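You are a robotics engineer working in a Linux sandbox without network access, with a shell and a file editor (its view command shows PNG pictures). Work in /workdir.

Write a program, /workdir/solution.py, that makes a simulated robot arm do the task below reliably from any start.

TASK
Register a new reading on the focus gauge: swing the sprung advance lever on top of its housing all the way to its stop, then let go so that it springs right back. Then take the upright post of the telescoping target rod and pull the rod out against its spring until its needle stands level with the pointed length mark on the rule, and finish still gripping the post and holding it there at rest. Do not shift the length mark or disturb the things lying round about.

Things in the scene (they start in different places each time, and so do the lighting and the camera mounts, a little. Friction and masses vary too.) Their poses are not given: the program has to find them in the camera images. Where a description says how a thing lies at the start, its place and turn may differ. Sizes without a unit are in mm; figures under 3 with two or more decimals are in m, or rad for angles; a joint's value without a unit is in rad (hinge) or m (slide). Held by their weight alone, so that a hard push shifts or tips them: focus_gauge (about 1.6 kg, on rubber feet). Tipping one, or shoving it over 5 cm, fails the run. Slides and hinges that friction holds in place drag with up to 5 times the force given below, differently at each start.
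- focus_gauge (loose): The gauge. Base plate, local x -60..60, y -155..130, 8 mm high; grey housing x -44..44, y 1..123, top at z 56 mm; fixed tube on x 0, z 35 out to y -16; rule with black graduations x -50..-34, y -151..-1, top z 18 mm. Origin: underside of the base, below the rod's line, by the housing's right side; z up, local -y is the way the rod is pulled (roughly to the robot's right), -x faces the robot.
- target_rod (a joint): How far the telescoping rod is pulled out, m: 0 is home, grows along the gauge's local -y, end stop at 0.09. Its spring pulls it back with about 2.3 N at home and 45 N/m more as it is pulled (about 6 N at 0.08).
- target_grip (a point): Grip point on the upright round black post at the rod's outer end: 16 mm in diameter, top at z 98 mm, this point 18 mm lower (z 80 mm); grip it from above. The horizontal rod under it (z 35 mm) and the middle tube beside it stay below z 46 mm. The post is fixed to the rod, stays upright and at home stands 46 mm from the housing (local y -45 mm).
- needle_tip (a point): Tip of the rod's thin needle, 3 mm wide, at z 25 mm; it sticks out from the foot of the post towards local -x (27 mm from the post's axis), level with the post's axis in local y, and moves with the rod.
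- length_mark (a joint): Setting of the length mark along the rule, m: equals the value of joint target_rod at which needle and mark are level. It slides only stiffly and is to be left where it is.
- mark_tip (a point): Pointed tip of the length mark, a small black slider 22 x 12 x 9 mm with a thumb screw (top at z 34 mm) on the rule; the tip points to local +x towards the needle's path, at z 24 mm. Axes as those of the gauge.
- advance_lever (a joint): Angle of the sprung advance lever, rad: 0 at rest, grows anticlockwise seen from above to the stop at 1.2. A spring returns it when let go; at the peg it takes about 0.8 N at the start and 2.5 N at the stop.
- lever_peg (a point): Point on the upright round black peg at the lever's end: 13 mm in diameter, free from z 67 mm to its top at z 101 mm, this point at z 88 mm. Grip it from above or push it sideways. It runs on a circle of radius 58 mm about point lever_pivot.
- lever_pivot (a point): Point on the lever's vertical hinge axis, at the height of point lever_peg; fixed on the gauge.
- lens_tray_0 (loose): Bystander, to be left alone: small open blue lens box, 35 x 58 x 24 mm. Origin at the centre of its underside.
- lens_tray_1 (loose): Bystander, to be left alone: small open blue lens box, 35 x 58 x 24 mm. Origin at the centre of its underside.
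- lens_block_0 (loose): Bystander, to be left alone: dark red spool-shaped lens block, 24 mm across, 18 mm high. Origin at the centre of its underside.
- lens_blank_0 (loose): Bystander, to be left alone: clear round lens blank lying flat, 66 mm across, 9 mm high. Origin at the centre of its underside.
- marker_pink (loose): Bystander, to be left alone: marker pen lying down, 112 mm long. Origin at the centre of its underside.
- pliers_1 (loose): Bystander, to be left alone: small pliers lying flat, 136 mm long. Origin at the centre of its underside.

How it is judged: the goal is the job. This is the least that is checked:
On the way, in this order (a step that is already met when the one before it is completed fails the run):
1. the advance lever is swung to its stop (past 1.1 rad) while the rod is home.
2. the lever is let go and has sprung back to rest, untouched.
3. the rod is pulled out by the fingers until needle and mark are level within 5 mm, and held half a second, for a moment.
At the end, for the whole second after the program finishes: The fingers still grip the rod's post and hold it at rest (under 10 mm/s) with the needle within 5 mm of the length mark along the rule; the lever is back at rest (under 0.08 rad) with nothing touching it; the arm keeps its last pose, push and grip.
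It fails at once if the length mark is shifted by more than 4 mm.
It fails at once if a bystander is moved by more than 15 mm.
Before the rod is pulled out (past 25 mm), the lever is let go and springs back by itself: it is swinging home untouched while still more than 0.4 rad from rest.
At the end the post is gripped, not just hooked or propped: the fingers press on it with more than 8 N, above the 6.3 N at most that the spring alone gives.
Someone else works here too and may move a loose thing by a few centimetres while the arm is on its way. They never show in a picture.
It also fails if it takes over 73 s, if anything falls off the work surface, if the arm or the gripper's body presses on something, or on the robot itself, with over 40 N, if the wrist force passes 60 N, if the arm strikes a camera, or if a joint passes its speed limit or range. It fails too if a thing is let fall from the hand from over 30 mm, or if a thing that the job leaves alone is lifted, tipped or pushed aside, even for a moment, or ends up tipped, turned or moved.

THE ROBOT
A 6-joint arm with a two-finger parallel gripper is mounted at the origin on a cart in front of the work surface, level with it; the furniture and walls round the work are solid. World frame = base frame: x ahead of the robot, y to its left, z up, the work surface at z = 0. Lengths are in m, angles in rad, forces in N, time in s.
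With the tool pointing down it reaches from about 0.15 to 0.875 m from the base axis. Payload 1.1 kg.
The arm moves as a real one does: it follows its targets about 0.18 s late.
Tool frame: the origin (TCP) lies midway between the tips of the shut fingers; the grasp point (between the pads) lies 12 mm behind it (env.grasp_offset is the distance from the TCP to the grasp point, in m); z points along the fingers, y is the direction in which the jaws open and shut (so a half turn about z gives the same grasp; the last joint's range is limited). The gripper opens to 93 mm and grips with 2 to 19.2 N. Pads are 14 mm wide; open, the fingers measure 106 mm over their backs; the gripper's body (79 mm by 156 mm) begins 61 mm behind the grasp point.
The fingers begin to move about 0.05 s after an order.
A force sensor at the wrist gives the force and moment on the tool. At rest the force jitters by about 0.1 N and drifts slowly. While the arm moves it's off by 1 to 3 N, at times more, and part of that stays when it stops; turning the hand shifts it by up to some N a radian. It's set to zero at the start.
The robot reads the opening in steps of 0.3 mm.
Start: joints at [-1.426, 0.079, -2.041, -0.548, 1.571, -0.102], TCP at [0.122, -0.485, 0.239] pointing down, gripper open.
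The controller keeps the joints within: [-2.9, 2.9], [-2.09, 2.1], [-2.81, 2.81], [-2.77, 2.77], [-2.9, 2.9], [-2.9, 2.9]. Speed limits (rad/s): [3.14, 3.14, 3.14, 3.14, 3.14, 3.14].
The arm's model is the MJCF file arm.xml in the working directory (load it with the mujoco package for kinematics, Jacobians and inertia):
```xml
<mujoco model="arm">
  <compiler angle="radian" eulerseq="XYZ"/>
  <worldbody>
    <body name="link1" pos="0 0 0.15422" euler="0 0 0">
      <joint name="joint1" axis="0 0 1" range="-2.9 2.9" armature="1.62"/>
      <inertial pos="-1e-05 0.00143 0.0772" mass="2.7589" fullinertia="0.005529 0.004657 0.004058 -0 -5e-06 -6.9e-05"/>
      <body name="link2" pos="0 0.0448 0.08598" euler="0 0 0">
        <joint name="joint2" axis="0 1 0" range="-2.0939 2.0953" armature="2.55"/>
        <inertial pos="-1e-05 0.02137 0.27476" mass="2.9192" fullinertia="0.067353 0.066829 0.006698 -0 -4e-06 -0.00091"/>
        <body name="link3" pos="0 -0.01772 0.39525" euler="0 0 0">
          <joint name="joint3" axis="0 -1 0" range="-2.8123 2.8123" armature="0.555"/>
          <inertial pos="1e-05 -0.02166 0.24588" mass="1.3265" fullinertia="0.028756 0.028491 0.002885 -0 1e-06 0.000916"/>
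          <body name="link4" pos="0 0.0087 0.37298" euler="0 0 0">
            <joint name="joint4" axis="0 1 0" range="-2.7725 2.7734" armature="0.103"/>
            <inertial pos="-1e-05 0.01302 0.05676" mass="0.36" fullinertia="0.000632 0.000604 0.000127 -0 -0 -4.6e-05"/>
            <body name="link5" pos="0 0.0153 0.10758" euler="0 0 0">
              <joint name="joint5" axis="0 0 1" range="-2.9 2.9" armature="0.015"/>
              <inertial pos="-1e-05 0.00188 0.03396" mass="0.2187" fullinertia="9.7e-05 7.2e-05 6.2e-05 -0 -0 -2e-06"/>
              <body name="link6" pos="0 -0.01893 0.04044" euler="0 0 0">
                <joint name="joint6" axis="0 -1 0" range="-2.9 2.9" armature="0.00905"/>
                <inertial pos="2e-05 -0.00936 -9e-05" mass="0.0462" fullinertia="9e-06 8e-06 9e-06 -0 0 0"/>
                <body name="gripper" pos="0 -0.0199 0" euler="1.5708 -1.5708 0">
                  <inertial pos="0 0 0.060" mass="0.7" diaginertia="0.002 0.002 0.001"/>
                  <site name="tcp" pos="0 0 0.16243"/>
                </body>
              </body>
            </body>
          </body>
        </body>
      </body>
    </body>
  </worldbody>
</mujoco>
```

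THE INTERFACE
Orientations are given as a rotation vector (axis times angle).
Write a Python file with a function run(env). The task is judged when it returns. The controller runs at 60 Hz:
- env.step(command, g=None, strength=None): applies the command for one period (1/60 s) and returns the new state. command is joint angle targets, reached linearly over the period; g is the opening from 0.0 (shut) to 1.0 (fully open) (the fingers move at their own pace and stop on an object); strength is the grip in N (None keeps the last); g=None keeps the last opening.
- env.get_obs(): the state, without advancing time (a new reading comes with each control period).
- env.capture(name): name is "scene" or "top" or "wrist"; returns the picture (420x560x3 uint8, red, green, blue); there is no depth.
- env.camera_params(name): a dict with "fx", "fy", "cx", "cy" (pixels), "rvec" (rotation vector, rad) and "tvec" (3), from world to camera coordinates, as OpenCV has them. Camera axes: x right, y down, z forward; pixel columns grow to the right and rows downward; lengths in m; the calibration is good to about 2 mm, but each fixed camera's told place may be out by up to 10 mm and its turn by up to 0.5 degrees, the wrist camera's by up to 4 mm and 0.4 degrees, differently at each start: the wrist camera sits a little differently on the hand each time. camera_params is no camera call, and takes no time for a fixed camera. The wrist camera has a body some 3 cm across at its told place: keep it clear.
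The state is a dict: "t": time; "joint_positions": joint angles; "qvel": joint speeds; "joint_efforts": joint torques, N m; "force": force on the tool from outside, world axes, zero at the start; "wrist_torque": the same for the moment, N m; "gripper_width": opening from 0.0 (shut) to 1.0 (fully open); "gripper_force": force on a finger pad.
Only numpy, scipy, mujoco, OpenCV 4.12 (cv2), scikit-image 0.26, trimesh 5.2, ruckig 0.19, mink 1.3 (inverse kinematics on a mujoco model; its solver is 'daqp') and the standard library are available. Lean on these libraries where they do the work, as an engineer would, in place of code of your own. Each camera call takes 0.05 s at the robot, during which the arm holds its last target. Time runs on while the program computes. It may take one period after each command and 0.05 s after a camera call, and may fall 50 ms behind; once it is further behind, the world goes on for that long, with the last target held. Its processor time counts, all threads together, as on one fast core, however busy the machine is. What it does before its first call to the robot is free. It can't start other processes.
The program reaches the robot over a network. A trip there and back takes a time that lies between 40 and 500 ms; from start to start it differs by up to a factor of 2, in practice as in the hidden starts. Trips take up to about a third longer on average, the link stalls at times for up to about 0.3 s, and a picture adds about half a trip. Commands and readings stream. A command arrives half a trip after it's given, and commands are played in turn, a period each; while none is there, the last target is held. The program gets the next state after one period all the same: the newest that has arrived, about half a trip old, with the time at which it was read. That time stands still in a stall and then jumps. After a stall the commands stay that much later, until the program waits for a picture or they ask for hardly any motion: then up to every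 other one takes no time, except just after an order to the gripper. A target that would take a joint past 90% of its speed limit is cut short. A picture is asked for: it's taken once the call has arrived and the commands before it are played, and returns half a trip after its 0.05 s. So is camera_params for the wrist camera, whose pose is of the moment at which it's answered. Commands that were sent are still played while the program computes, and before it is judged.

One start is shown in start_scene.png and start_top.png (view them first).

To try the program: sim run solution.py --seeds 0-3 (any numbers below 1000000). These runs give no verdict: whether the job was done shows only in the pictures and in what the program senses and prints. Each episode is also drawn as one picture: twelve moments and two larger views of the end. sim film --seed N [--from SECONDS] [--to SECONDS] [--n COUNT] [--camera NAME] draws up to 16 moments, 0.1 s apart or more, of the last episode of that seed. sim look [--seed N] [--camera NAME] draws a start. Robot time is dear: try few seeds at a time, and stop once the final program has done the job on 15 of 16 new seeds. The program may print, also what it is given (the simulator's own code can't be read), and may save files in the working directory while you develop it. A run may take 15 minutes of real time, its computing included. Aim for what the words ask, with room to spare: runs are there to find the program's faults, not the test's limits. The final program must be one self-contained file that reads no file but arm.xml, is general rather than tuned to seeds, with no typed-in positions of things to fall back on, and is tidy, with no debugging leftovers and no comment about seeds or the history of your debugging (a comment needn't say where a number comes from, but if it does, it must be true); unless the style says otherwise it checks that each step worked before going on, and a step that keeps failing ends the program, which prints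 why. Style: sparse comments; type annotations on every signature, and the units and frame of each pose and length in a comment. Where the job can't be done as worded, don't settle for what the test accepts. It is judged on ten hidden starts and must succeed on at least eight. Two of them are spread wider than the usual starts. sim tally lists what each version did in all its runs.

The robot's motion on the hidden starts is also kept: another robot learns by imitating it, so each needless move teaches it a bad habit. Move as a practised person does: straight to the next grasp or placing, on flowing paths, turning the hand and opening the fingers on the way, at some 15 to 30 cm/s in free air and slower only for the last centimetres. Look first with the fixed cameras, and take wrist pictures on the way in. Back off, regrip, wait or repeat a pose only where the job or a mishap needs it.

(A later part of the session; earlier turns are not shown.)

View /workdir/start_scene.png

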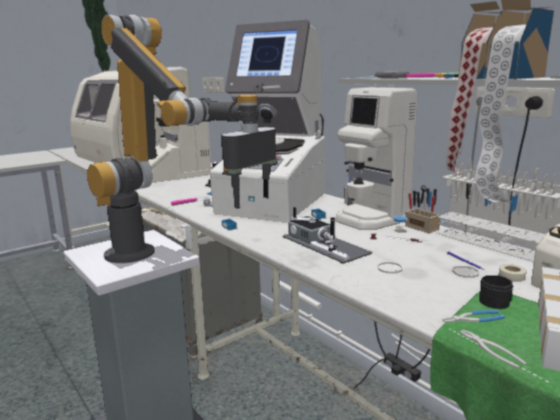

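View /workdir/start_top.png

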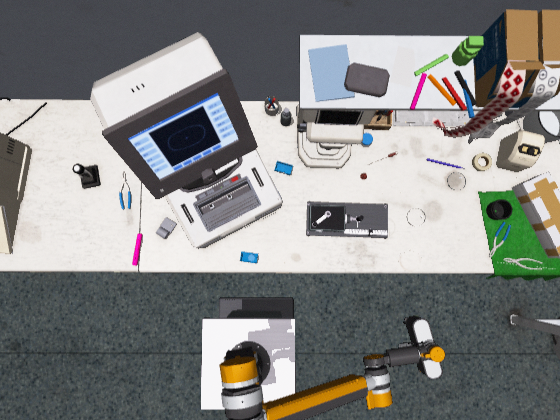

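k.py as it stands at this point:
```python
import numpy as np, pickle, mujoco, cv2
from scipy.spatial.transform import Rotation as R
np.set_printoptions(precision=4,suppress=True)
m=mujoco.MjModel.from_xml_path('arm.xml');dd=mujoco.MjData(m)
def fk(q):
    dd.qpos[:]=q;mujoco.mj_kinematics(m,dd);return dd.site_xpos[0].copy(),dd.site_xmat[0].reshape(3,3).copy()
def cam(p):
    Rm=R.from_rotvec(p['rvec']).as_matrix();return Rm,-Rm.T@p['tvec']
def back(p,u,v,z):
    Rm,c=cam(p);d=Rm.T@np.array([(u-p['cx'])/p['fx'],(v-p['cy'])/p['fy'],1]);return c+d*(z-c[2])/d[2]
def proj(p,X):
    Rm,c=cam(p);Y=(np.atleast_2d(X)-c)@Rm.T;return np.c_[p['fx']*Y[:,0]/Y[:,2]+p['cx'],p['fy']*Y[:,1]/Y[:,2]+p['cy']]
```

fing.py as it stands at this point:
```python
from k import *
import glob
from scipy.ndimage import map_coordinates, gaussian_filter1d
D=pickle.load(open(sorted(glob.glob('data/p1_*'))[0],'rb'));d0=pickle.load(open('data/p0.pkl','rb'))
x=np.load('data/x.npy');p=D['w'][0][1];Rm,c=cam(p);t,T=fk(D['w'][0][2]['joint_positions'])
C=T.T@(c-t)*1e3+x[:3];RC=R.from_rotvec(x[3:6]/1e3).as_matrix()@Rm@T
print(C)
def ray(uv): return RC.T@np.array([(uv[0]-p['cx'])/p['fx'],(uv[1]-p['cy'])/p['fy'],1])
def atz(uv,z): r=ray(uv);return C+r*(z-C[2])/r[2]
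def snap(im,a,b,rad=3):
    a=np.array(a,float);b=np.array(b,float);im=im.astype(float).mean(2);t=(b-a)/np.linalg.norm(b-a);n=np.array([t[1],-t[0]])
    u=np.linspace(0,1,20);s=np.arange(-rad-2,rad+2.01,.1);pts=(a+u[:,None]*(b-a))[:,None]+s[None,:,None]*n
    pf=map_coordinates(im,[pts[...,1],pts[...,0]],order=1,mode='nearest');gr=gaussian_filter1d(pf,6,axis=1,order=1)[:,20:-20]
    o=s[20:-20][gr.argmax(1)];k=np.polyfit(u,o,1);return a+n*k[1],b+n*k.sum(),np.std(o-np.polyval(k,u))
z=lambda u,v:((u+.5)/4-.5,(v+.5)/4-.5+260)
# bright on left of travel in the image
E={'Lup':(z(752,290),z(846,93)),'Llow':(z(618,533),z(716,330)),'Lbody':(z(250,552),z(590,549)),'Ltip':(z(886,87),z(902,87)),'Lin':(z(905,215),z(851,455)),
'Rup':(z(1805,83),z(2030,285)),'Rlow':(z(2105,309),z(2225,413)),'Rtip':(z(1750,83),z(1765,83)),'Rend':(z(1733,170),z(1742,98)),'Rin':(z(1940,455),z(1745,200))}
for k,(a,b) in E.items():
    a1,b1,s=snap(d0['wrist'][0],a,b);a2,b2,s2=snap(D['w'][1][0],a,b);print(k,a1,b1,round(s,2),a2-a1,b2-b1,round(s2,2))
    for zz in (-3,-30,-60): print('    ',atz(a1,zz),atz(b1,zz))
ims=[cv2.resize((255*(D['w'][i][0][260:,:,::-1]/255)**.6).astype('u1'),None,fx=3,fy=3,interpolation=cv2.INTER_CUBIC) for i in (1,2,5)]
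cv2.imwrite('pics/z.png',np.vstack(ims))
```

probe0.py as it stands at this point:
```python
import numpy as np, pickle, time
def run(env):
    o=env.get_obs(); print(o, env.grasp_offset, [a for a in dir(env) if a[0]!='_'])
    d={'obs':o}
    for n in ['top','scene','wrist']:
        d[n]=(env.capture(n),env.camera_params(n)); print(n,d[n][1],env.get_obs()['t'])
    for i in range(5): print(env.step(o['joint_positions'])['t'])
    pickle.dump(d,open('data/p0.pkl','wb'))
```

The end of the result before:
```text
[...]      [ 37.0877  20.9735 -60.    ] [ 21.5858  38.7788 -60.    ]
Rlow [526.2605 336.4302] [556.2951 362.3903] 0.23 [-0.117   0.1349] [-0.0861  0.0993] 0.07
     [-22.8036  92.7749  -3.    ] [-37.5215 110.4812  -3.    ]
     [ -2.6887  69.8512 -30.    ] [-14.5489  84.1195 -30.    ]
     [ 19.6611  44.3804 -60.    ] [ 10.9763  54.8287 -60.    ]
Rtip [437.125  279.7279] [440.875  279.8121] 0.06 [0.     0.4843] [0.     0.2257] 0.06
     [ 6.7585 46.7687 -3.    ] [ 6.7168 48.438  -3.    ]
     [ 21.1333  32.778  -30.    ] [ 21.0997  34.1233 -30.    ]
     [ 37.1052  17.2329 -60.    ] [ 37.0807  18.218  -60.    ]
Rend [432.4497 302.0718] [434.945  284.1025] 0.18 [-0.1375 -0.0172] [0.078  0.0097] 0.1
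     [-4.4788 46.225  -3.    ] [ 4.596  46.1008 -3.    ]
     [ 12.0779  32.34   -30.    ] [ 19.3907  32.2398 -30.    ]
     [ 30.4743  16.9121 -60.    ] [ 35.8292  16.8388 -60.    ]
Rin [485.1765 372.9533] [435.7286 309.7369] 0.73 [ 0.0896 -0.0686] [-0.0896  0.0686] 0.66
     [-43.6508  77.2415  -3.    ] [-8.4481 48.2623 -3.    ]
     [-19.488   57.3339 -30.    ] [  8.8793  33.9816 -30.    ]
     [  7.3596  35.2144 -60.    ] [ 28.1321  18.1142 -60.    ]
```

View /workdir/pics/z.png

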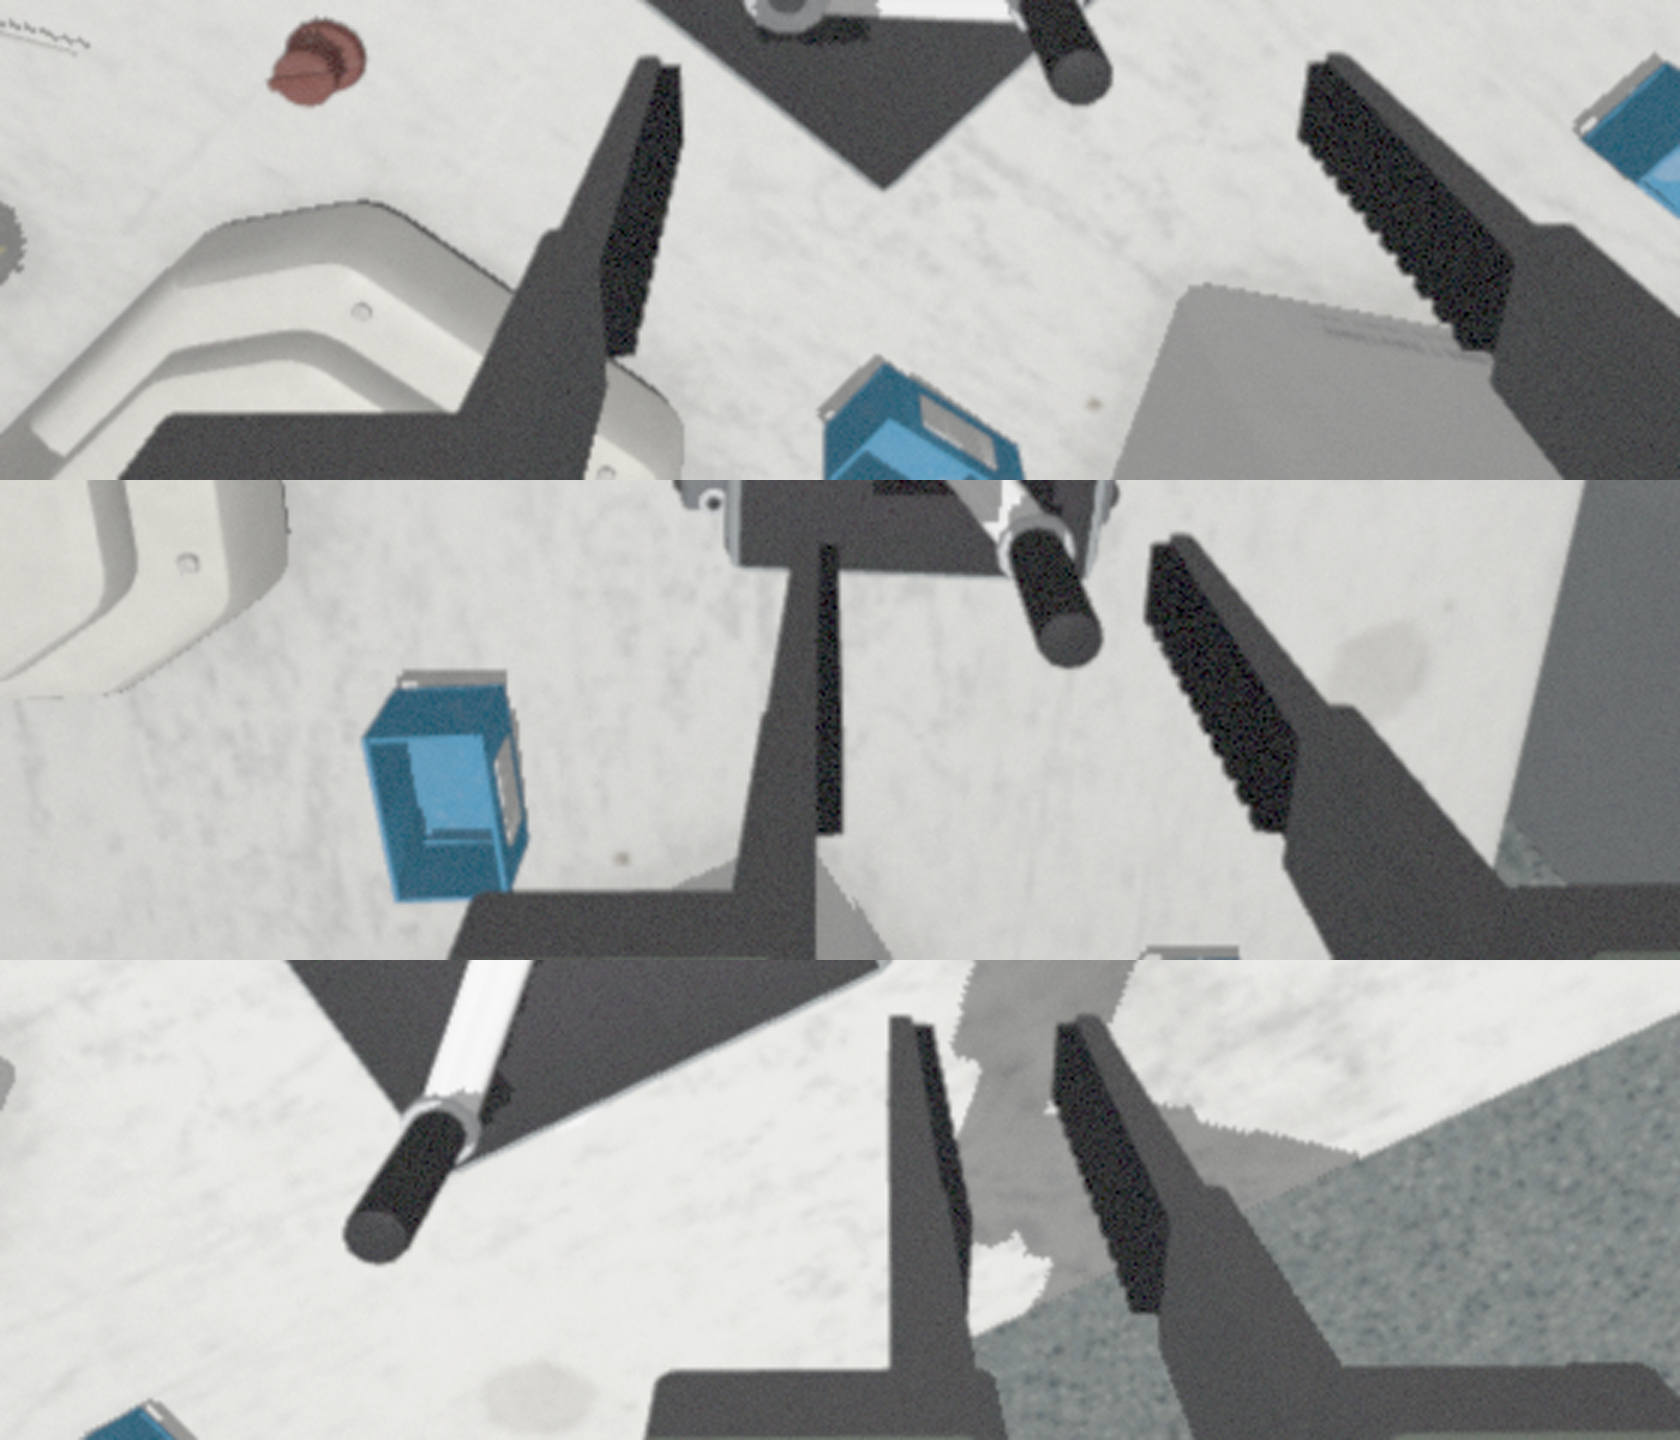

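```bash
cd /workdir; cat >> fing.py <<'E'
Z={'Lup':(-45,-4),'Llow':(-76,-50),'Lbody':(-78,-78),'Ltip':(-3,-3),'Lin':(-9,-44),'Rup':(-4,-45),'Rlow':(-48,-62),'Rtip':(-3,-3),'Rend':(-3,-3)}
print('----')
for k,zz in Z.items():
    a1,b1,s=snap(d0['wrist'][0],*E[k]);a2,b2,s=snap(D['w'][1][0],*E[k]);print(k,tuple(np.round(atz((a1+a2)/2,zz[0]),1).tolist()),tuple(np.round(atz((b1+b2)/2,zz[1]),1).tolist()))
for z in (.05,.1,.12,.15): print(back(D['w'][0][1],365/1.4,510/1.4,z),back(D['w'][1][1],(1340-784)/1.4,497/1.4,z),back(D['top'][1],287,208,z))
E
python fing.py | sed -n '/----/,$p'; mkdir -p tops; for s in $(seq 4 27); do f=$(sim look --seed $s --camera top | awk '{print $2}'); mv $f tops/$s.png; done; python -c "
import cv2,numpy as np
im=[cv2.resize(cv2.imread(f'tops/{i}.png')[130:280,230:450],None,fx=1.6,fy=1.6) for i in range(4,28)]
cv2.imwrite('pics/z.png',np.vstack([np.hstack(im[i:i+4]) for i in range(0,24,4)]))"; sim tally
```

View /workdir/pics/z.png

```text
----
Lup (10.3, -53.3, -45.0) (6.0, -53.3, -4.0)
Llow (16.2, -53.4, -76.0) (10.3, -54.9, -50.0)
Lbody (17.0, -73.5, -78.0) (17.1, -54.2, -78.0)
Ltip (6.1, -48.7, -3.0) (6.1, -46.9, -3.0)
Lin (-6.3, -46.3, -9.0) (-6.9, -46.4, -44.0)
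Rup (7.2, 52.5, -4.0) (10.7, 50.5, -45.0)
Rlow (10.7, 54.6, -48.0) (12.7, 52.9, -62.0)
Rtip (6.6, 46.8, -3.0) (6.7, 48.4, -3.0)
Rend (-4.5, 46.2, -3.0) (4.6, 46.1, -3.0)
[ 0.5293 -0.14    0.05  ] [ 0.5186 -0.1417  0.05  ] [ 0.5295 -0.1164  0.05  ]
[ 0.5267 -0.1831  0.1   ] [ 0.5004 -0.184   0.1   ] [ 0.5243 -0.1154  0.1   ]
[ 0.5257 -0.2003  0.12  ] [ 0.4931 -0.201   0.12  ] [ 0.5222 -0.115   0.12  ]
[ 0.5241 -0.2262  0.15  ] [ 0.4822 -0.2264  0.15  ] [ 0.519  -0.1145  0.15  ]
version 1, probe0.py: 1 runs, on seeds 0; peak wrist force 0 N, highest fall 0 mm, largest shift of a thing to be left alone 0 mm
version 2, probe1.py: 1 runs, on seeds 0; peak wrist force 0 N, highest fall 0 mm, largest shift of a thing to be left alone 0 mm
The program as it stands hasn't run.
```

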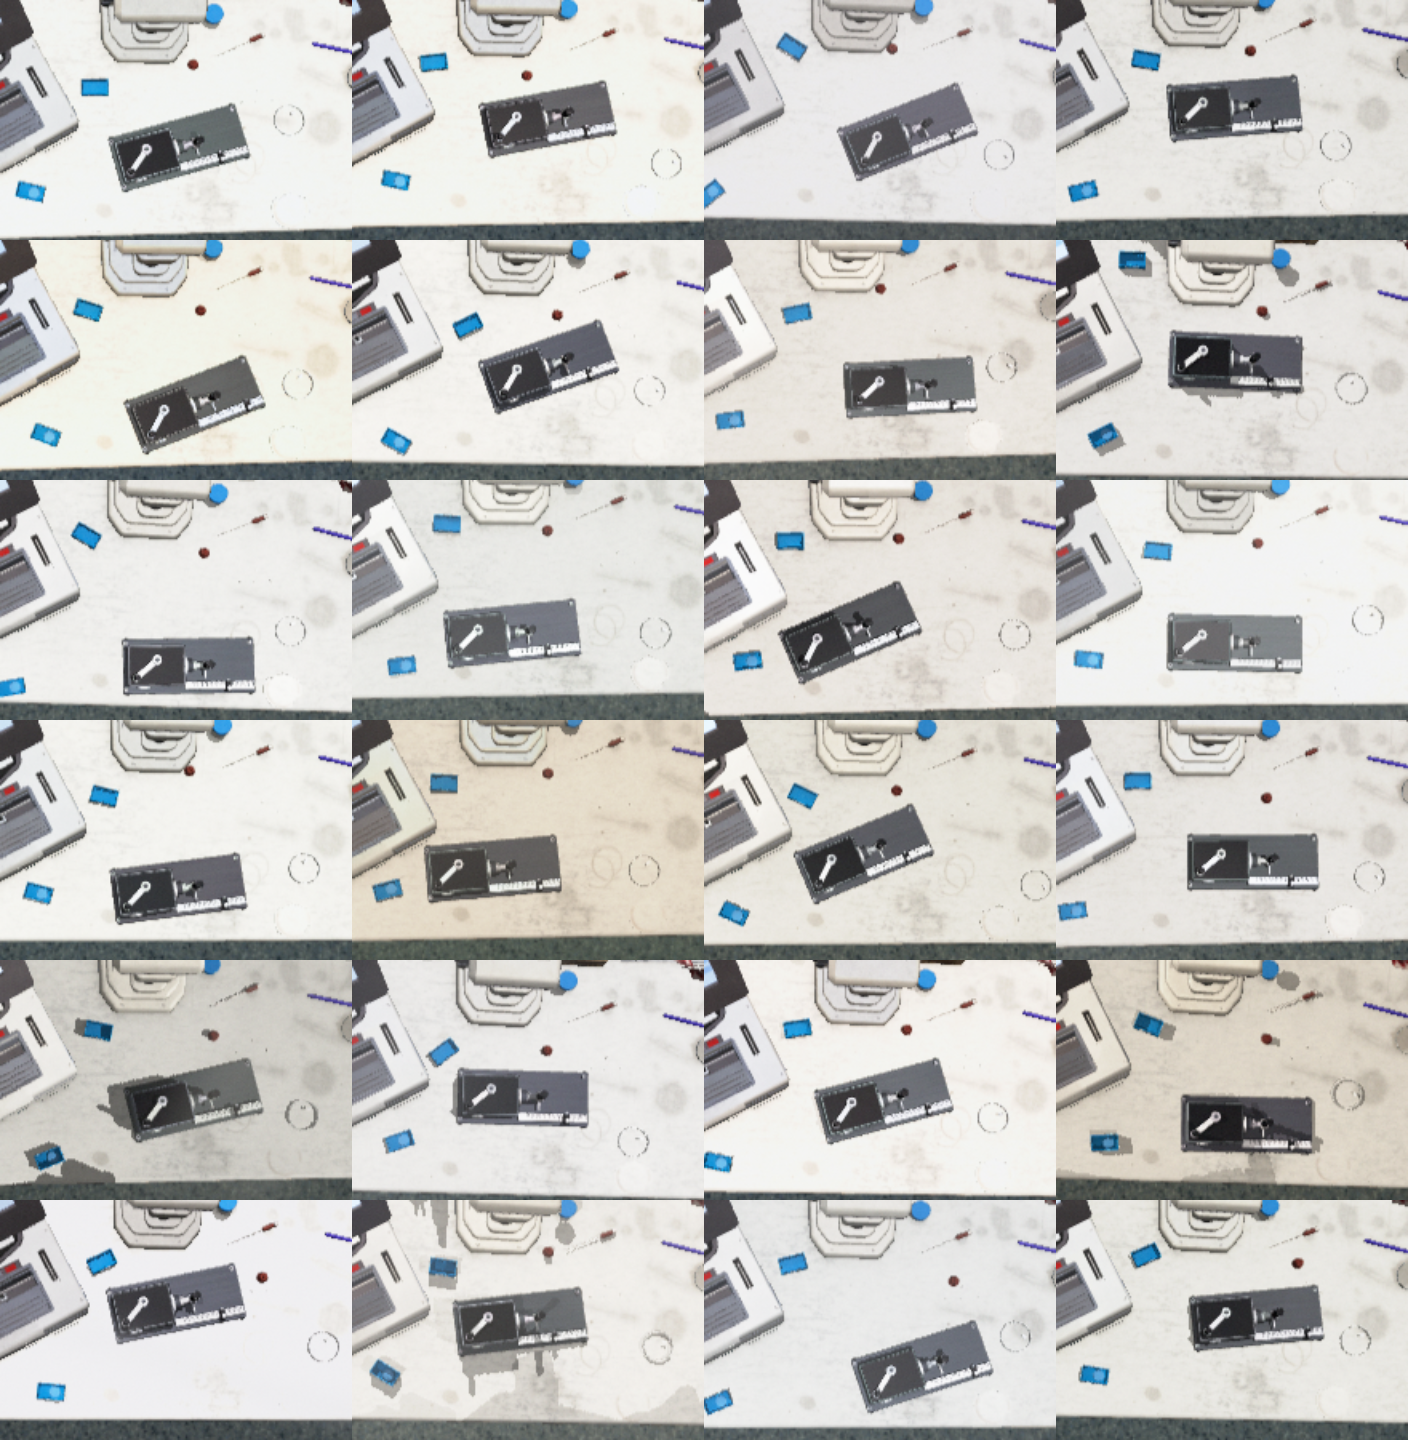

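```bash
cd /workdir; cat > solution.py <<'E'
"""Swing and release the focus gauge's lever, then pull its rod out to the length mark.

Lengths are in m and angles in rad unless a comment says otherwise. Frames:
  world: the robot's base, z up from the work surface.
  gauge: origin under the base plate, z up, the rod is pulled along -y.
  tool:  origin at the TCP, z along the fingers, jaws along y, wrist camera on the +x side.
A hand pose is (x, y, z, yaw): the TCP, pointing down, and the heading of the tool's x axis.
A gauge pose is (x, y, yaw) of the gauge frame in the world.
"""
from __future__ import annotations

from dataclasses import dataclass, replace
from itertools import product
from typing import Any, Callable

import cv2
import mink
import mujoco
import numpy as np
from ruckig import InputParameter, Ruckig, Trajectory
from scipy.interpolate import BPoly
from scipy.ndimage import gaussian_filter1d, map_coordinates
from scipy.optimize import least_squares
from scipy.spatial.transform import Rotation

Array = np.ndarray

PERIOD = 1 / 60  # s
ATTEMPTS = 3
JAW_SPAN = 0.093  # m, fully open
READY_GAP = 0.048  # m, between the jaws on the way to a grasp
PEG_GRIP, POST_GRIP = 6.0, 19.0  # N
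BUMP_FORCE = 12.0  # N, change in wrist force that stops a guarded move
AIR_SPEED, NEAR_SPEED, WORK_SPEED = 0.28, 0.12, 0.10  # m/s
TURN_RADIUS = 0.09  # m of path that one rad of hand turn counts as

# The gauge's parts: m and rad, gauge frame.
PIVOT = np.array([0.012, 0.062])
LEVER_REST = np.radians(130.0)  # heading of the lever at rest
LEVER_STOP = 1.2
LEVER_RADIUS = 0.058
PEG_DIAMETER, PEG_GRIP_Z = 0.013, 0.090
POST_DIAMETER, POST_GRIP_Z = 0.016, 0.080
POST_HOME_Y = -0.045
ROD_TRAVEL = 0.090
CLEAR_Z = 0.125  # TCP height at which the fingers pass over peg and post

STOP_PRESS = 0.02  # rad aimed past the stop, taken up by the light grip
STOP_TOLERANCE, REST_TOLERANCE = 0.04, 0.06  # rad
LEVEL_TOLERANCE = 0.0015  # m, needle to mark along the rule

# Edges run from one end (x, y, z in mm) to the other, the brighter side on the left as the camera sees them.
GAUGE_EDGES = [  # gauge frame
    ((60, 110, 4), (60, -135, 4)), ((-60, -135, 4), (-60, 110, 4)),  # plate sides
    ((50, -155, 5), (-28, -155, 5)), ((-45, 130, 5), (45, 130, 5)),  # plate ends
    ((-50, -5, 18), (-50, -148, 18)), ((-34, -148, 18), (-34, -5, 18)),  # rule
    ((40, 115, 56), (40, 9, 56)), ((-40, 9, 56), (-40, 92, 56)),  # lid sides
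    ((37, 5, 56), (-37, 5, 56)), ((-12, 119, 56), (37, 119, 56)),  # lid ends
]
LEVER_EDGES = [  # from the pivot's foot, x along the lever
    ((15, -6, 65.5), (45, -6, 65.5)), ((45, 6, 65.5), (15, 6, 65.5)),
]
FINGER_EDGES = [  # tool frame, outline of the fully open fingers as measured in wrist pictures
    ((10.3, -53.3, -45), (6.0, -53.3, -4)), ((16.2, -53.4, -76), (10.3, -54.9, -50)),
    ((17.0, -73.5, -78), (17.1, -54.2, -78)), ((6.1, -48.7, -3), (6.1, -46.9, -3)),
    ((-6.3, -46.3, -9), (-6.9, -46.4, -44)), ((7.2, 52.5, -4), (10.7, 50.5, -45)),
    ((10.7, 54.6, -48), (12.7, 52.9, -62)), ((6.6, 46.8, -3), (6.7, 48.4, -3)),
    ((-4.5, 46.2, -3), (4.6, 46.1, -3)),
]


class StepFailed(Exception):
    """A step did not work; the message says why."""


def rot_z(angle: float) -> Array:
    c, s = np.cos(angle), np.sin(angle)
    return np.array([[c, -s, 0.0], [s, c, 0.0], [0.0, 0.0, 1.0]])


def to_world(gauge: Array, hand: Array) -> Array:
    """Hand poses (..., 4) from the gauge frame to the world frame."""
    hand = np.asarray(hand, float)
    position = hand[..., :3] @ rot_z(gauge[2]).T + [gauge[0], gauge[1], 0.0]
    return np.concatenate([position, hand[..., 3:] + gauge[2]], axis=-1)


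# ---------------------------------------------------------------- vision

@dataclass(frozen=True)
class Edges:
    points: Array  # (n, 3) m
    tangents: Array  # (n, 3) unit vectors

    @staticmethod
    def sample(segments: list, spacing: float) -> Edges:
        """Points about `spacing` mm apart on segments given in mm."""
        points, tangents = [], []
        for start, end in np.array(segments, float):
            length = np.linalg.norm(end - start)
            count = max(3, round(length / spacing))
            points.append(np.linspace(start, end, count) / 1000)
            tangents.append(np.tile((end - start) / length, (count, 1)))
        return Edges(np.vstack(points), np.vstack(tangents))

    def placed(self, pose: Array) -> Edges:
        """The edges in the frame in which their own frame lies at (x, y, yaw)."""
        turn = rot_z(pose[2]).T
        return Edges(self.points @ turn + [pose[0], pose[1], 0.0], self.tangents @ turn)


@dataclass(frozen=True)
class Camera:
    focal: Array  # px
    principal: Array  # px
    rot: Array  # from the frame that the camera is given in to the camera's axes
    centre: Array  # m, in the frame that the camera is given in

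    @staticmethod
    def from_params(params: dict) -> Camera:
        """The camera as told, world frame."""
        rot = Rotation.from_rotvec(params["rvec"]).as_matrix()
        return Camera(np.array([params["fx"], params["fy"]]), np.array([params["cx"], params["cy"]]),
                      rot, -rot.T @ params["tvec"])

    def seen_from(self, origin: Array, axes: Array) -> Camera:
        """The camera in the frame that has this origin and these axes in its present frame."""
        return replace(self, rot=self.rot @ axes, centre=axes.T @ (self.centre - origin))

    def on_gauge(self, gauge: Array) -> Camera:
        return self.seen_from(np.array([gauge[0], gauge[1], 0.0]), rot_z(gauge[2]))

    def adjusted(self, error: Array) -> Camera:
        """Shifted by error[:3] and turned about its own axes by the rotation vector error[3:]."""
        return replace(self, rot=cv2.Rodrigues(error[3:])[0] @ self.rot, centre=self.centre + error[:3])

    def project(self, points: Array) -> Array:
        local = (points - self.centre) @ self.rot.T
        return local[..., :2] / local[..., 2:] * self.focal + self.principal

    def project_edges(self, edges: Edges) -> tuple[Array, Array]:
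        """Pixels, and unit normals towards the brighter side."""
        pixels = self.project(edges.points)
        along = self.project(edges.points + 1e-3 * edges.tangents) - pixels
        along /= np.linalg.norm(along, axis=-1, keepdims=True)
        return pixels, along[..., ::-1] * [1, -1]


@dataclass(frozen=True)
class EdgeMatch:
    """Model edge points paired with the picture edges found near them."""
    points: Array  # (n, 3) m, the model's frame
    pixels: Array
    normals: Array

    def misfit(self, camera: Camera) -> Array:
        """Distances in px, for a camera given in the model's frame."""
        return np.sum((camera.project(self.points) - self.pixels) * self.normals, axis=1)


def to_gray(picture: Array) -> Array:
    return picture.astype(np.float32).mean(axis=2)


def log_gray(gray: Array) -> Array:
    """Brightness on a scale on which an edge is as strong in shadow as in light."""
    return np.log(gray + 15.0)


def read_pixels(image: Array, pixels: Array) -> Array:
    """Interpolated values, NaN outside the picture."""
    return map_coordinates(image, [pixels[..., 1], pixels[..., 0]], order=1, cval=np.nan)


def edge_field(gray: Array, blur: float) -> Array:
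    """Brightness gradient (..., 2), levelling off at length 1 so that all clear edges count alike."""
    smooth = cv2.GaussianBlur(log_gray(gray), (0, 0), blur)
    gradient = np.nan_to_num(np.dstack(np.gradient(smooth)[::-1]))
    return gradient / (np.linalg.norm(gradient, axis=2, keepdims=True) + 0.1 / blur)


def edge_score(field: Array, camera: Camera, edges: Edges) -> Array:
    """Mean agreement, -1 to 1, of each set of edges (..., n, 3) with the picture."""
    pixels, normals = camera.project_edges(edges)
    agreement = sum(read_pixels(field[..., k], pixels) * normals[..., k] for k in range(2))
    return np.nan_to_num(agreement).mean(axis=-1)


def match_edges(gray: Array, camera: Camera, edges: Edges, reach: float) -> EdgeMatch:
    """Find the strongest dark-to-bright step within `reach` px across each edge point."""
    pixels, normals = camera.project_edges(edges)
    step, margin = 0.25, 8
    offsets = np.arange(-reach - margin * step, reach + (margin + 0.5) * step, step)
    profiles = read_pixels(gray, pixels[:, None] + offsets[:, None] * normals[:, None])
    slopes = gaussian_filter1d(profiles, 2, axis=1, order=1)[:, margin:-margin] / step
    best = np.nan_to_num(slopes).argmax(axis=1)
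    found = (slopes.max(axis=1) > 4.0) & (best > 0) & (best < slopes.shape[1] - 1)
    hits = pixels + offsets[best + margin, None] * normals
    return EdgeMatch(edges.points[found], hits[found], normals[found])


def search_gauge(gray: Array, camera: Camera, low: Array, high: Array, cell: float,
                 yaws: Array) -> tuple[Array, float]:
    """Best gauge pose on a grid between the world corners (x, y) `low` and `high`, and its score."""
    edges = Edges.sample(GAUGE_EDGES, 14.0)
    border = int(np.linalg.norm(edges.points, axis=1).max() / cell) + 2
    nx, ny = np.ceil((high - low) / cell).astype(int)
    x, y = np.meshgrid(low[0] + cell * np.arange(-border, nx + border),
                       low[1] + cell * np.arange(-border, ny + border))
    heights = np.round(edges.points[:, 2], 2)
    fields = {}
    for z in np.unique(heights):
        plan = read_pixels(gray, camera.project(np.dstack([x, y, np.full_like(x, z)])))
        fields[z] = np.moveaxis(edge_field(plan, 0.8), 2, 0).copy()
    scores = np.zeros((len(yaws), ny, nx), np.float32)
    for score, yaw in zip(scores, yaws):
        turned = edges.placed(np.array([0.0, 0.0, yaw]))
        cells = np.round(turned.points[:, :2] / cell).astype(int) + border
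        for (i, j), (tx, ty, _), z in zip(cells, turned.tangents.tolist(), heights):
            window = fields[z][:, j:j + ny, i:i + nx]
            score += tx * window[1] - ty * window[0]
    k, j, i = np.unravel_index(scores.argmax(), scores.shape)
    return np.array([low[0] + i * cell, low[1] + j * cell, yaws[k]]), float(scores.max()) / len(heights)


def find_gauge_from_top(picture: Array, params: dict) -> Array:
    """Rough gauge pose, searched for all over the arm's reach ahead."""
    gauge, score = search_gauge(to_gray(picture), Camera.from_params(params), np.array([0.2, -0.75]),
                                np.array([0.8, 0.4]), 0.005, np.radians(np.arange(-60, 61, 4)))
    if score < 0.35:
        raise StepFailed("the top camera does not show the gauge")
    return gauge


@dataclass(frozen=True)
class GaugeView:
    """A wrist picture in which the gauge has been located."""
    gray: Array
    camera: Camera  # gauge frame
    gauge: Array  # gauge pose

    def lever_angle(self) -> float:
        bar = Edges.sample(LEVER_EDGES, 2.0)
        angles = np.arange(-0.2, LEVER_STOP + 0.2, 0.005)
        bars = [bar.placed(np.array([*PIVOT, LEVER_REST + angle])) for angle in angles]
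        scores = edge_score(edge_field(self.gray, 1.5), self.camera,
                            Edges(np.array([b.points for b in bars]), np.array([b.tangents for b in bars])))
        if scores.max() < 0.25:
            raise StepFailed("the lever cannot be seen")
        return float(angles[scores.argmax()])

    def mark_setting(self) -> float:
        """Rod extension at which the needle is level with the mark, the dark gap in the white rule."""
        return self._find_band("length mark", (-0.042, -0.037), 0.0225, 0.012, -1)

    def rod_extension(self) -> float:
        return self._find_band("needle", (-0.025, -0.019), 0.026, 0.003, +1)

    def _find_band(self, name: str, x_range: tuple[float, float], z: float, width: float, sign: int) -> float:
        """Place, as a rod extension, of a bright (+1) or dark (-1) band across a strip of the gauge frame."""
        step = 0.0002
        places = np.arange(-0.015, ROD_TRAVEL + 0.015, step)
        x, y = np.meshgrid(np.linspace(*x_range, 7), POST_HOME_Y - places)
        strip = read_pixels(log_gray(self.gray), self.camera.project(np.dstack([x, y, np.full_like(x, z)])))
        profile = gaussian_filter1d(sign * strip.mean(axis=1), 0.0004 / step)
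        half, gap = round(width / 2 / step), round(0.0009 / step)
        windows = np.lib.stride_tricks.sliding_window_view(profile, 2 * (half + 3 * gap) + 1)
        inside = windows[:, 4 * gap:-4 * gap].mean(axis=1)
        flanks = np.array([windows[:, :2 * gap].mean(axis=1), windows[:, -2 * gap:].mean(axis=1)])
        contrast = np.nan_to_num(inside - flanks.max(axis=0))
        if contrast.max() < 0.25:
            raise StepFailed(f"the {name} cannot be seen")
        peak = np.where(contrast > 0.8 * contrast.max(), contrast, 0.0)
        peak[np.abs(np.arange(len(peak)) - peak.argmax()) > half] = 0.0
        return float(np.average(places[half + 3 * gap:][:len(peak)], weights=peak))


class WristVision:
    """Locates the gauge, taking out the error in the camera's told mount by the fingers' outline."""

    MOUNT_SPREAD = np.array([0.003] * 3 + [0.005] * 3)  # m and rad

    def __init__(self, picture: Array, told: Camera) -> None:
        """`picture` shows the fingers fully open; `told` is in the tool frame."""
        self.told = told
        gray = to_gray(picture)
        outline = Edges.sample(FINGER_EDGES, 2.5)
        span = np.linspace(-0.005, 0.005, 11)
        shifts = np.array(list(product(span, span, span[1::2])))
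        scores = edge_score(edge_field(gray, 1.5), told, Edges(outline.points - shifts[:, None], outline.tangents))
        self.error = np.r_[shifts[scores.argmax()], np.zeros(3)]
        for reach in (4.0, 2.0):
            self.fingers = match_edges(gray, told.adjusted(self.error), outline, reach)
            self.error = self._solve(self._mount_misfit, self.error)

    def locate(self, picture: Array, tcp: Array, axes: Array, guess: Array) -> GaugeView:
        """Fit the gauge near pose `guess`, in a picture taken with the tool at `tcp` and `axes` (world)."""
        def camera_at(error: Array) -> Camera:
            return self.told.adjusted(error).seen_from(-axes.T @ tcp, axes.T)

        def misfit(state: Array) -> Array:
            return np.r_[self._mount_misfit(state[:6]), match.misfit(camera_at(state[:6]).on_gauge(state[6:]))]

        gray = to_gray(picture)
        rough, _ = search_gauge(gray, camera_at(self.error), guess[:2] - 0.08, guess[:2] + 0.08, 0.002,
                                guess[2] + np.radians(np.arange(-20, 20.1, 1.5)))
        state = np.r_[self.error, rough]
        edges = Edges.sample(GAUGE_EDGES, 4.0)
        for reach in (6.0, 3.0, 2.0):
            match = match_edges(gray, camera_at(state[:6]).on_gauge(state[6:]), edges, reach)
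            state = self._solve(misfit, state)
        camera = camera_at(state[:6]).on_gauge(state[6:])
        if np.sum(np.abs(match.misfit(camera)) < 1.0) < 0.25 * len(edges.points):
            raise StepFailed("the wrist camera does not show the gauge")
        return GaugeView(gray, camera, state[6:])

    def _mount_misfit(self, error: Array) -> Array:
        return np.r_[self.fingers.misfit(self.told.adjusted(error)), 0.5 * error / self.MOUNT_SPREAD]

    @staticmethod
    def _solve(misfit: Callable[[Array], Array], start: Array) -> Array:
        return least_squares(misfit, start, loss="cauchy", f_scale=0.7, x_scale=1e-3, ftol=1e-3, max_nfev=15).x


# ---------------------------------------------------------------- motion

class Arm:
    def __init__(self, env: Any) -> None:
        self.env = env
        self.model = mujoco.MjModel.from_xml_path("arm.xml")
        self.data = mujoco.MjData(self.model)
        self.task = mink.FrameTask("tcp", "site", position_cost=1.0, orientation_cost=0.3)
        self.limits = [mink.ConfigurationLimit(self.model)]
        self.state = env.get_obs()
        self.config = mink.Configuration(self.model, self.state["joint_positions"])
        tcp, axes = self.tool()
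        self.pose = np.r_[tcp, np.arctan2(axes[1, 0], axes[0, 0])]  # hand pose last ordered, world

    def tool(self) -> tuple[Array, Array]:
        """The TCP and the tool's axes as last measured, world frame."""
        self.data.qpos[:] = self.state["joint_positions"]
        mujoco.mj_kinematics(self.model, self.data)
        site = self.data.site("tcp")
        return site.xpos.copy(), site.xmat.reshape(3, 3).copy()

    def gap(self) -> float:
        """Distance between the jaws."""
        return self.state["gripper_width"] * JAW_SPAN

    def hold(self, seconds: float, until: Callable[[], bool] | None = None) -> None:
        for _ in range(round(seconds / PERIOD)):
            if until is not None and until():
                return
            self.state = self.env.step(self.config.q)

    def settle(self) -> None:
        self.hold(0.15)
        self.hold(1.0, lambda: np.abs(self.state["qvel"]).max() < 0.02
                  and np.linalg.norm(self.tool()[0] - self.pose[:3]) < 0.003)

    def follow(self, path: Array, speed: float, gap: float | None = None, guarded: bool = False) -> None:
        """Run along closely spaced hand poses (n, 4), world frame, setting the jaws on the way."""
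        steps = np.diff(path, axis=0)
        strides = np.maximum(np.linalg.norm(steps[:, :3], axis=1), TURN_RADIUS * np.abs(steps[:, 3]))
        distance = np.r_[0.0, np.cumsum(strides)]
        if distance[-1] < 1e-4:
            return
        request, timing = InputParameter(1), Trajectory(1)
        request.target_position = [distance[-1]]
        request.max_velocity, request.max_acceleration, request.max_jerk = [speed], [2.5 * speed], [12 * speed]
        Ruckig(1).calculate(request, timing)
        force = self.state["force"].copy()
        for t in np.arange(PERIOD, timing.duration + PERIOD, PERIOD):
            covered = timing.at_time(min(t, timing.duration))[0][0]
            self._aim(np.array([np.interp(covered, distance, column) for column in path.T]))
            self.state = self.env.step(self.config.q, None if gap is None else gap / JAW_SPAN)
            if guarded and np.linalg.norm(self.state["force"] - force) > BUMP_FORCE:
                raise StepFailed("the hand met something on its way")

    def move(self, *poses: Array, speed: float, gap: float | None = None, guarded: bool = False) -> None:
        """Move to the last hand pose (world), on a curve drawn towards those before it."""
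        curve = BPoly(np.array([self.pose, *poses])[:, None], [0.0, 1.0])
        self.follow(curve(np.linspace(0.0, 1.0, 200)), speed, gap, guarded)

    def grip(self, name: str, diameter: float, strength: float) -> None:
        self.state = self.env.step(self.config.q, 0.0, strength)
        self.hold(1.5, lambda: self.holds(diameter, strength) or self.gap() < diameter / 2)
        self.check_grip(name, diameter, strength)

    def holds(self, diameter: float, strength: float) -> bool:
        return abs(self.gap() - diameter) < 0.0025 and self.state["gripper_force"] > 0.6 * strength

    def check_grip(self, name: str, diameter: float, strength: float) -> None:
        if not self.holds(diameter, strength):
            raise StepFailed(f"the fingers do not hold the {name} (gap {1000 * self.gap():.1f} mm, "
                             f"{self.state['gripper_force']:.1f} N)")

    def release(self) -> None:
        self.state = self.env.step(self.config.q, READY_GAP / JAW_SPAN)
        self.hold(1.5, lambda: self.gap() > 0.7 * READY_GAP)
        if self.gap() <= 0.7 * READY_GAP:
            raise StepFailed("the fingers do not open")

    def _aim(self, pose: Array) -> None:
        axes = mink.SO3.from_matrix(rot_z(pose[3]) @ np.diag([1.0, -1.0, -1.0]))
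        self.task.set_target(mink.SE3.from_rotation_and_translation(axes, pose[:3]))
        for _ in range(2):
            velocity = mink.solve_ik(self.config, [self.task], PERIOD, "daqp", damping=1e-8, limits=self.limits)
            self.config.integrate_inplace(velocity, PERIOD)
        self.pose = pose


# ---------------------------------------------------------------- the job

class Job:
    def __init__(self, env: Any) -> None:
        self.env = env
        self.arm = Arm(env)
        told = Camera.from_params(env.camera_params("wrist")).seen_from(*self.arm.tool())
        self.vision = WristVision(env.capture("wrist"), told)
        self.gauge = np.zeros(3)  # gauge pose, set by find_gauge

    def find_gauge(self) -> None:
        self.gauge = find_gauge_from_top(self.env.capture("top"), self.env.camera_params("top"))

    def look(self) -> GaugeView:
        self.arm.settle()
        picture = self.env.capture("wrist")
        self.arm.state = self.env.get_obs()
        view = self.vision.locate(picture, *self.arm.tool(), self.gauge)
        self.gauge = view.gauge
        return view

    def at_peg(self, angle: float, back: float = 0.0, z: float | None = None) -> Array:
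        """Hand pose (world) for the peg at this lever angle, or `back` from it on the camera's side.

        The jaws lie along the lever, so that the peg flies out sideways as soon as they part.
        """
        heading = LEVER_REST + angle
        x, y = PIVOT + rot_z(heading)[:2, :2] @ [LEVER_RADIUS, back]
        height = PEG_GRIP_Z - self.env.grasp_offset if z is None else z
        return to_world(self.gauge, np.array([x, y, height, heading - 1.5 * np.pi]))

    def at_post(self, extension: float, z: float | None = None) -> Array:
        """Hand pose (world) for the post at this rod extension, with needle and mark in the camera's view."""
        height = POST_GRIP_Z - self.env.grasp_offset if z is None else z
        return to_world(self.gauge, np.array([0.0, POST_HOME_Y - extension, height, -0.5 * np.pi]))

    def swing(self, start: float, end: float) -> None:
        arc = np.array([self.at_peg(angle) for angle in np.linspace(start, end, 100)])
        self.arm.follow(arc + np.linspace(self.arm.pose - arc[0], np.zeros(4), len(arc)), WORK_SPEED)

    def work_lever(self) -> None:
        arm = self.arm
        arm.move(self.at_peg(0.0, 0.03, CLEAR_Z + 0.01), speed=AIR_SPEED, gap=READY_GAP)
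        self.look()
        arm.move(self.at_peg(0.0, z=CLEAR_Z), self.at_peg(0.0), speed=NEAR_SPEED, guarded=True)
        arm.grip("lever's peg", PEG_DIAMETER, PEG_GRIP)
        aim = LEVER_STOP + STOP_PRESS
        self.swing(0.0, aim)
        short = LEVER_STOP - self.look().lever_angle()
        arm.check_grip("lever's peg", PEG_DIAMETER, PEG_GRIP)
        if STOP_TOLERANCE < short < 0.2:
            self.swing(aim, aim + short)
            short = LEVER_STOP - self.look().lever_angle()
        if short > STOP_TOLERANCE:
            raise StepFailed(f"the lever is {short:.2f} rad short of its stop")
        arm.release()

    def pull_rod(self) -> None:
        arm = self.arm
        lookout = self.at_post(-0.03, CLEAR_Z)
        arm.move(np.r_[arm.pose[:2], CLEAR_Z, arm.pose[3]], lookout, speed=0.7 * AIR_SPEED)
        view = self.look()
        if abs(view.lever_angle()) > REST_TOLERANCE:
            raise StepFailed("the lever has not sprung back to rest")
        extension = view.mark_setting()
        arm.move(self.at_post(0.0, CLEAR_Z - 0.01), self.at_post(0.0), speed=NEAR_SPEED, guarded=True)
        arm.grip("rod's post", POST_DIAMETER, POST_GRIP)
        goal = self.at_post(extension)
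        for _ in range(ATTEMPTS):
            arm.move(goal, speed=WORK_SPEED)
            view = self.look()
            arm.check_grip("rod's post", POST_DIAMETER, POST_GRIP)
            short = view.mark_setting() - view.rod_extension()
            if abs(short) < LEVEL_TOLERANCE:
                arm.hold(0.5)
                arm.check_grip("rod's post", POST_DIAMETER, POST_GRIP)
                print(f"Done: needle {1000 * abs(short):.1f} mm from the mark, which is set to "
                      f"{1000 * extension:.1f} mm.")
                return
            goal = arm.pose + self.at_post(short) - self.at_post(0.0)
        raise StepFailed("the needle does not come level with the mark")

    def let_go_of_lever(self) -> None:
        self.arm.release()
        self.arm.move(np.r_[self.arm.pose[:2], CLEAR_Z + 0.01, self.arm.pose[3]], speed=NEAR_SPEED)

    def let_go_of_rod(self) -> None:
        if self.arm.holds(POST_DIAMETER, POST_GRIP):
            self.arm.move(self.at_post(0.003), speed=WORK_SPEED)
            self.arm.settle()
        self.let_go_of_lever()


def attempt(step: Callable[[], None], recover: Callable[[], None] | None = None) -> None:
    for remaining in reversed(range(ATTEMPTS)):
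        try:
            return step()
        except StepFailed as failure:
            if not remaining:
                raise
            print(f"Trying {step.__name__} again: {failure}.")
            if recover is not None:
                recover()


def run(env: Any) -> None:
    job = Job(env)
    try:
        attempt(job.find_gauge)
        attempt(job.work_lever, job.let_go_of_lever)
        attempt(job.pull_rod, job.let_go_of_rod)
    except StepFailed as failure:
        print(f"Giving up: {failure}.")
E
cat > off.py <<'E'
from k import *
import glob,time, solution as S
d0=pickle.load(open('data/p0.pkl','rb'));D=pickle.load(open(sorted(glob.glob('data/p1_*'))[0],'rb'))
t=time.process_time();told=S.Camera.from_params(d0['wrist'][1]).seen_from(*fk(d0['obs']['joint_positions']))
V=S.WristVision(d0['wrist'][0],told);print(V.error*1e3,len(V.fingers.points),time.process_time()-t)
t=time.process_time();g=S.find_gauge_from_top(*d0['top']);print(g,time.process_time()-t)
for im,p,o in D['w']:
    t=time.process_time();v=V.locate(im,*fk(o['joint_positions']),g);print(v.gauge*1e3,round(time.process_time()-t,3),end=' ')
    for f in (v.lever_angle,v.mark_setting,v.rod_extension):
        try: print(round(f(),4),end=' ')
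        except S.StepFailed as e: print(e,end=' ')
    print(round(time.process_time()-t,3))
for i in range(4,28):
    print(i,*S.search_gauge(S.to_gray(cv2.imread(f'tops/{i}.png')),S.Camera.from_params(d0['top'][1]),np.array([.2,-.75]),np.array([.8,.4]),.005,np.radians(np.arange(-60,61,4))))
E
python off.py
```

```text
[ 1.7079 -2.1047  0.5491 -0.5322 -3.7722 -0.8622] 81 0.09733650599999999
[ 0.505  -0.345  -0.0698] 0.31423587300000033
[ 500.3778 -345.8057  -40.2198] 0.261 0.01 0.0677 -0.0001 0.303
[ 500.1104 -345.8465  -40.2585] 0.259 0.025 the length mark cannot be seen 0.0 0.301
[ 500.4753 -345.8105  -39.0978] 0.236 0.01 the length mark cannot be seen -0.0002 0.277
[ 500.2858 -346.3284  -41.3753] 0.263 0.02 0.068 -0.0001 0.305
[ 499.765  -346.4379  -39.2246] 0.256 0.025 0.0676 -0.0001 0.299
[ 499.7068 -345.926   -39.1251] 0.261 0.005 0.0677 the needle cannot be seen 0.303
4 [ 0.48   -0.29    0.2793] 0.5966637579949348
5 [ 0.545  -0.325   0.2094] 0.5489712390270862
6 [ 0.515  -0.345   0.3491] 0.5214418683733258
7 [ 0.57   -0.295   0.0698] 0.5989307780842205
8 [ 0.445  -0.325   0.3491] 0.569977519276378
9 [ 0.525  -0.325   0.3491] 0.5558140513661144
10 [ 0.485  -0.35    0.0698] 0.548377445765904
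11 [ 0.545  -0.295  -0.0698] 0.6460547394804902
12 [ 0.405 -0.31   0.   ] 0.5640111650739398
13 [ 0.475  -0.25    0.0698] 0.5070650289346884
14 [ 0.47   -0.22    0.4189] 0.6041685670286745
15 [ 0.45  -0.295  0.   ] 0.44788436051253433
16 [ 0.44   -0.29    0.1396] 0.5887020236843234
17 [ 0.485  -0.21    0.0698] 0.5814651237739311
18 [ 0.51   -0.25    0.4189] 0.6160784291697072
19 [ 0.5  -0.33  0.  ] 0.604396233191857
20 [ 0.5    -0.325   0.2094] 0.5198182326096755
21 [ 0.51   -0.275  -0.0698] 0.5412511720762148
22 [ 0.495  -0.29    0.2793] 0.5673988258445656
23 [ 0.45 -0.32  0.  ] 0.6252341637244592
24 [ 0.58   -0.285   0.2094] 0.5780929733108688
25 [ 0.54   -0.27    0.1396] 0.5608218266413763
26 [ 0.445  -0.375   0.2793] 0.5081951853993175
27 [ 0.55   -0.34    0.0698] 0.5989532889900627
```

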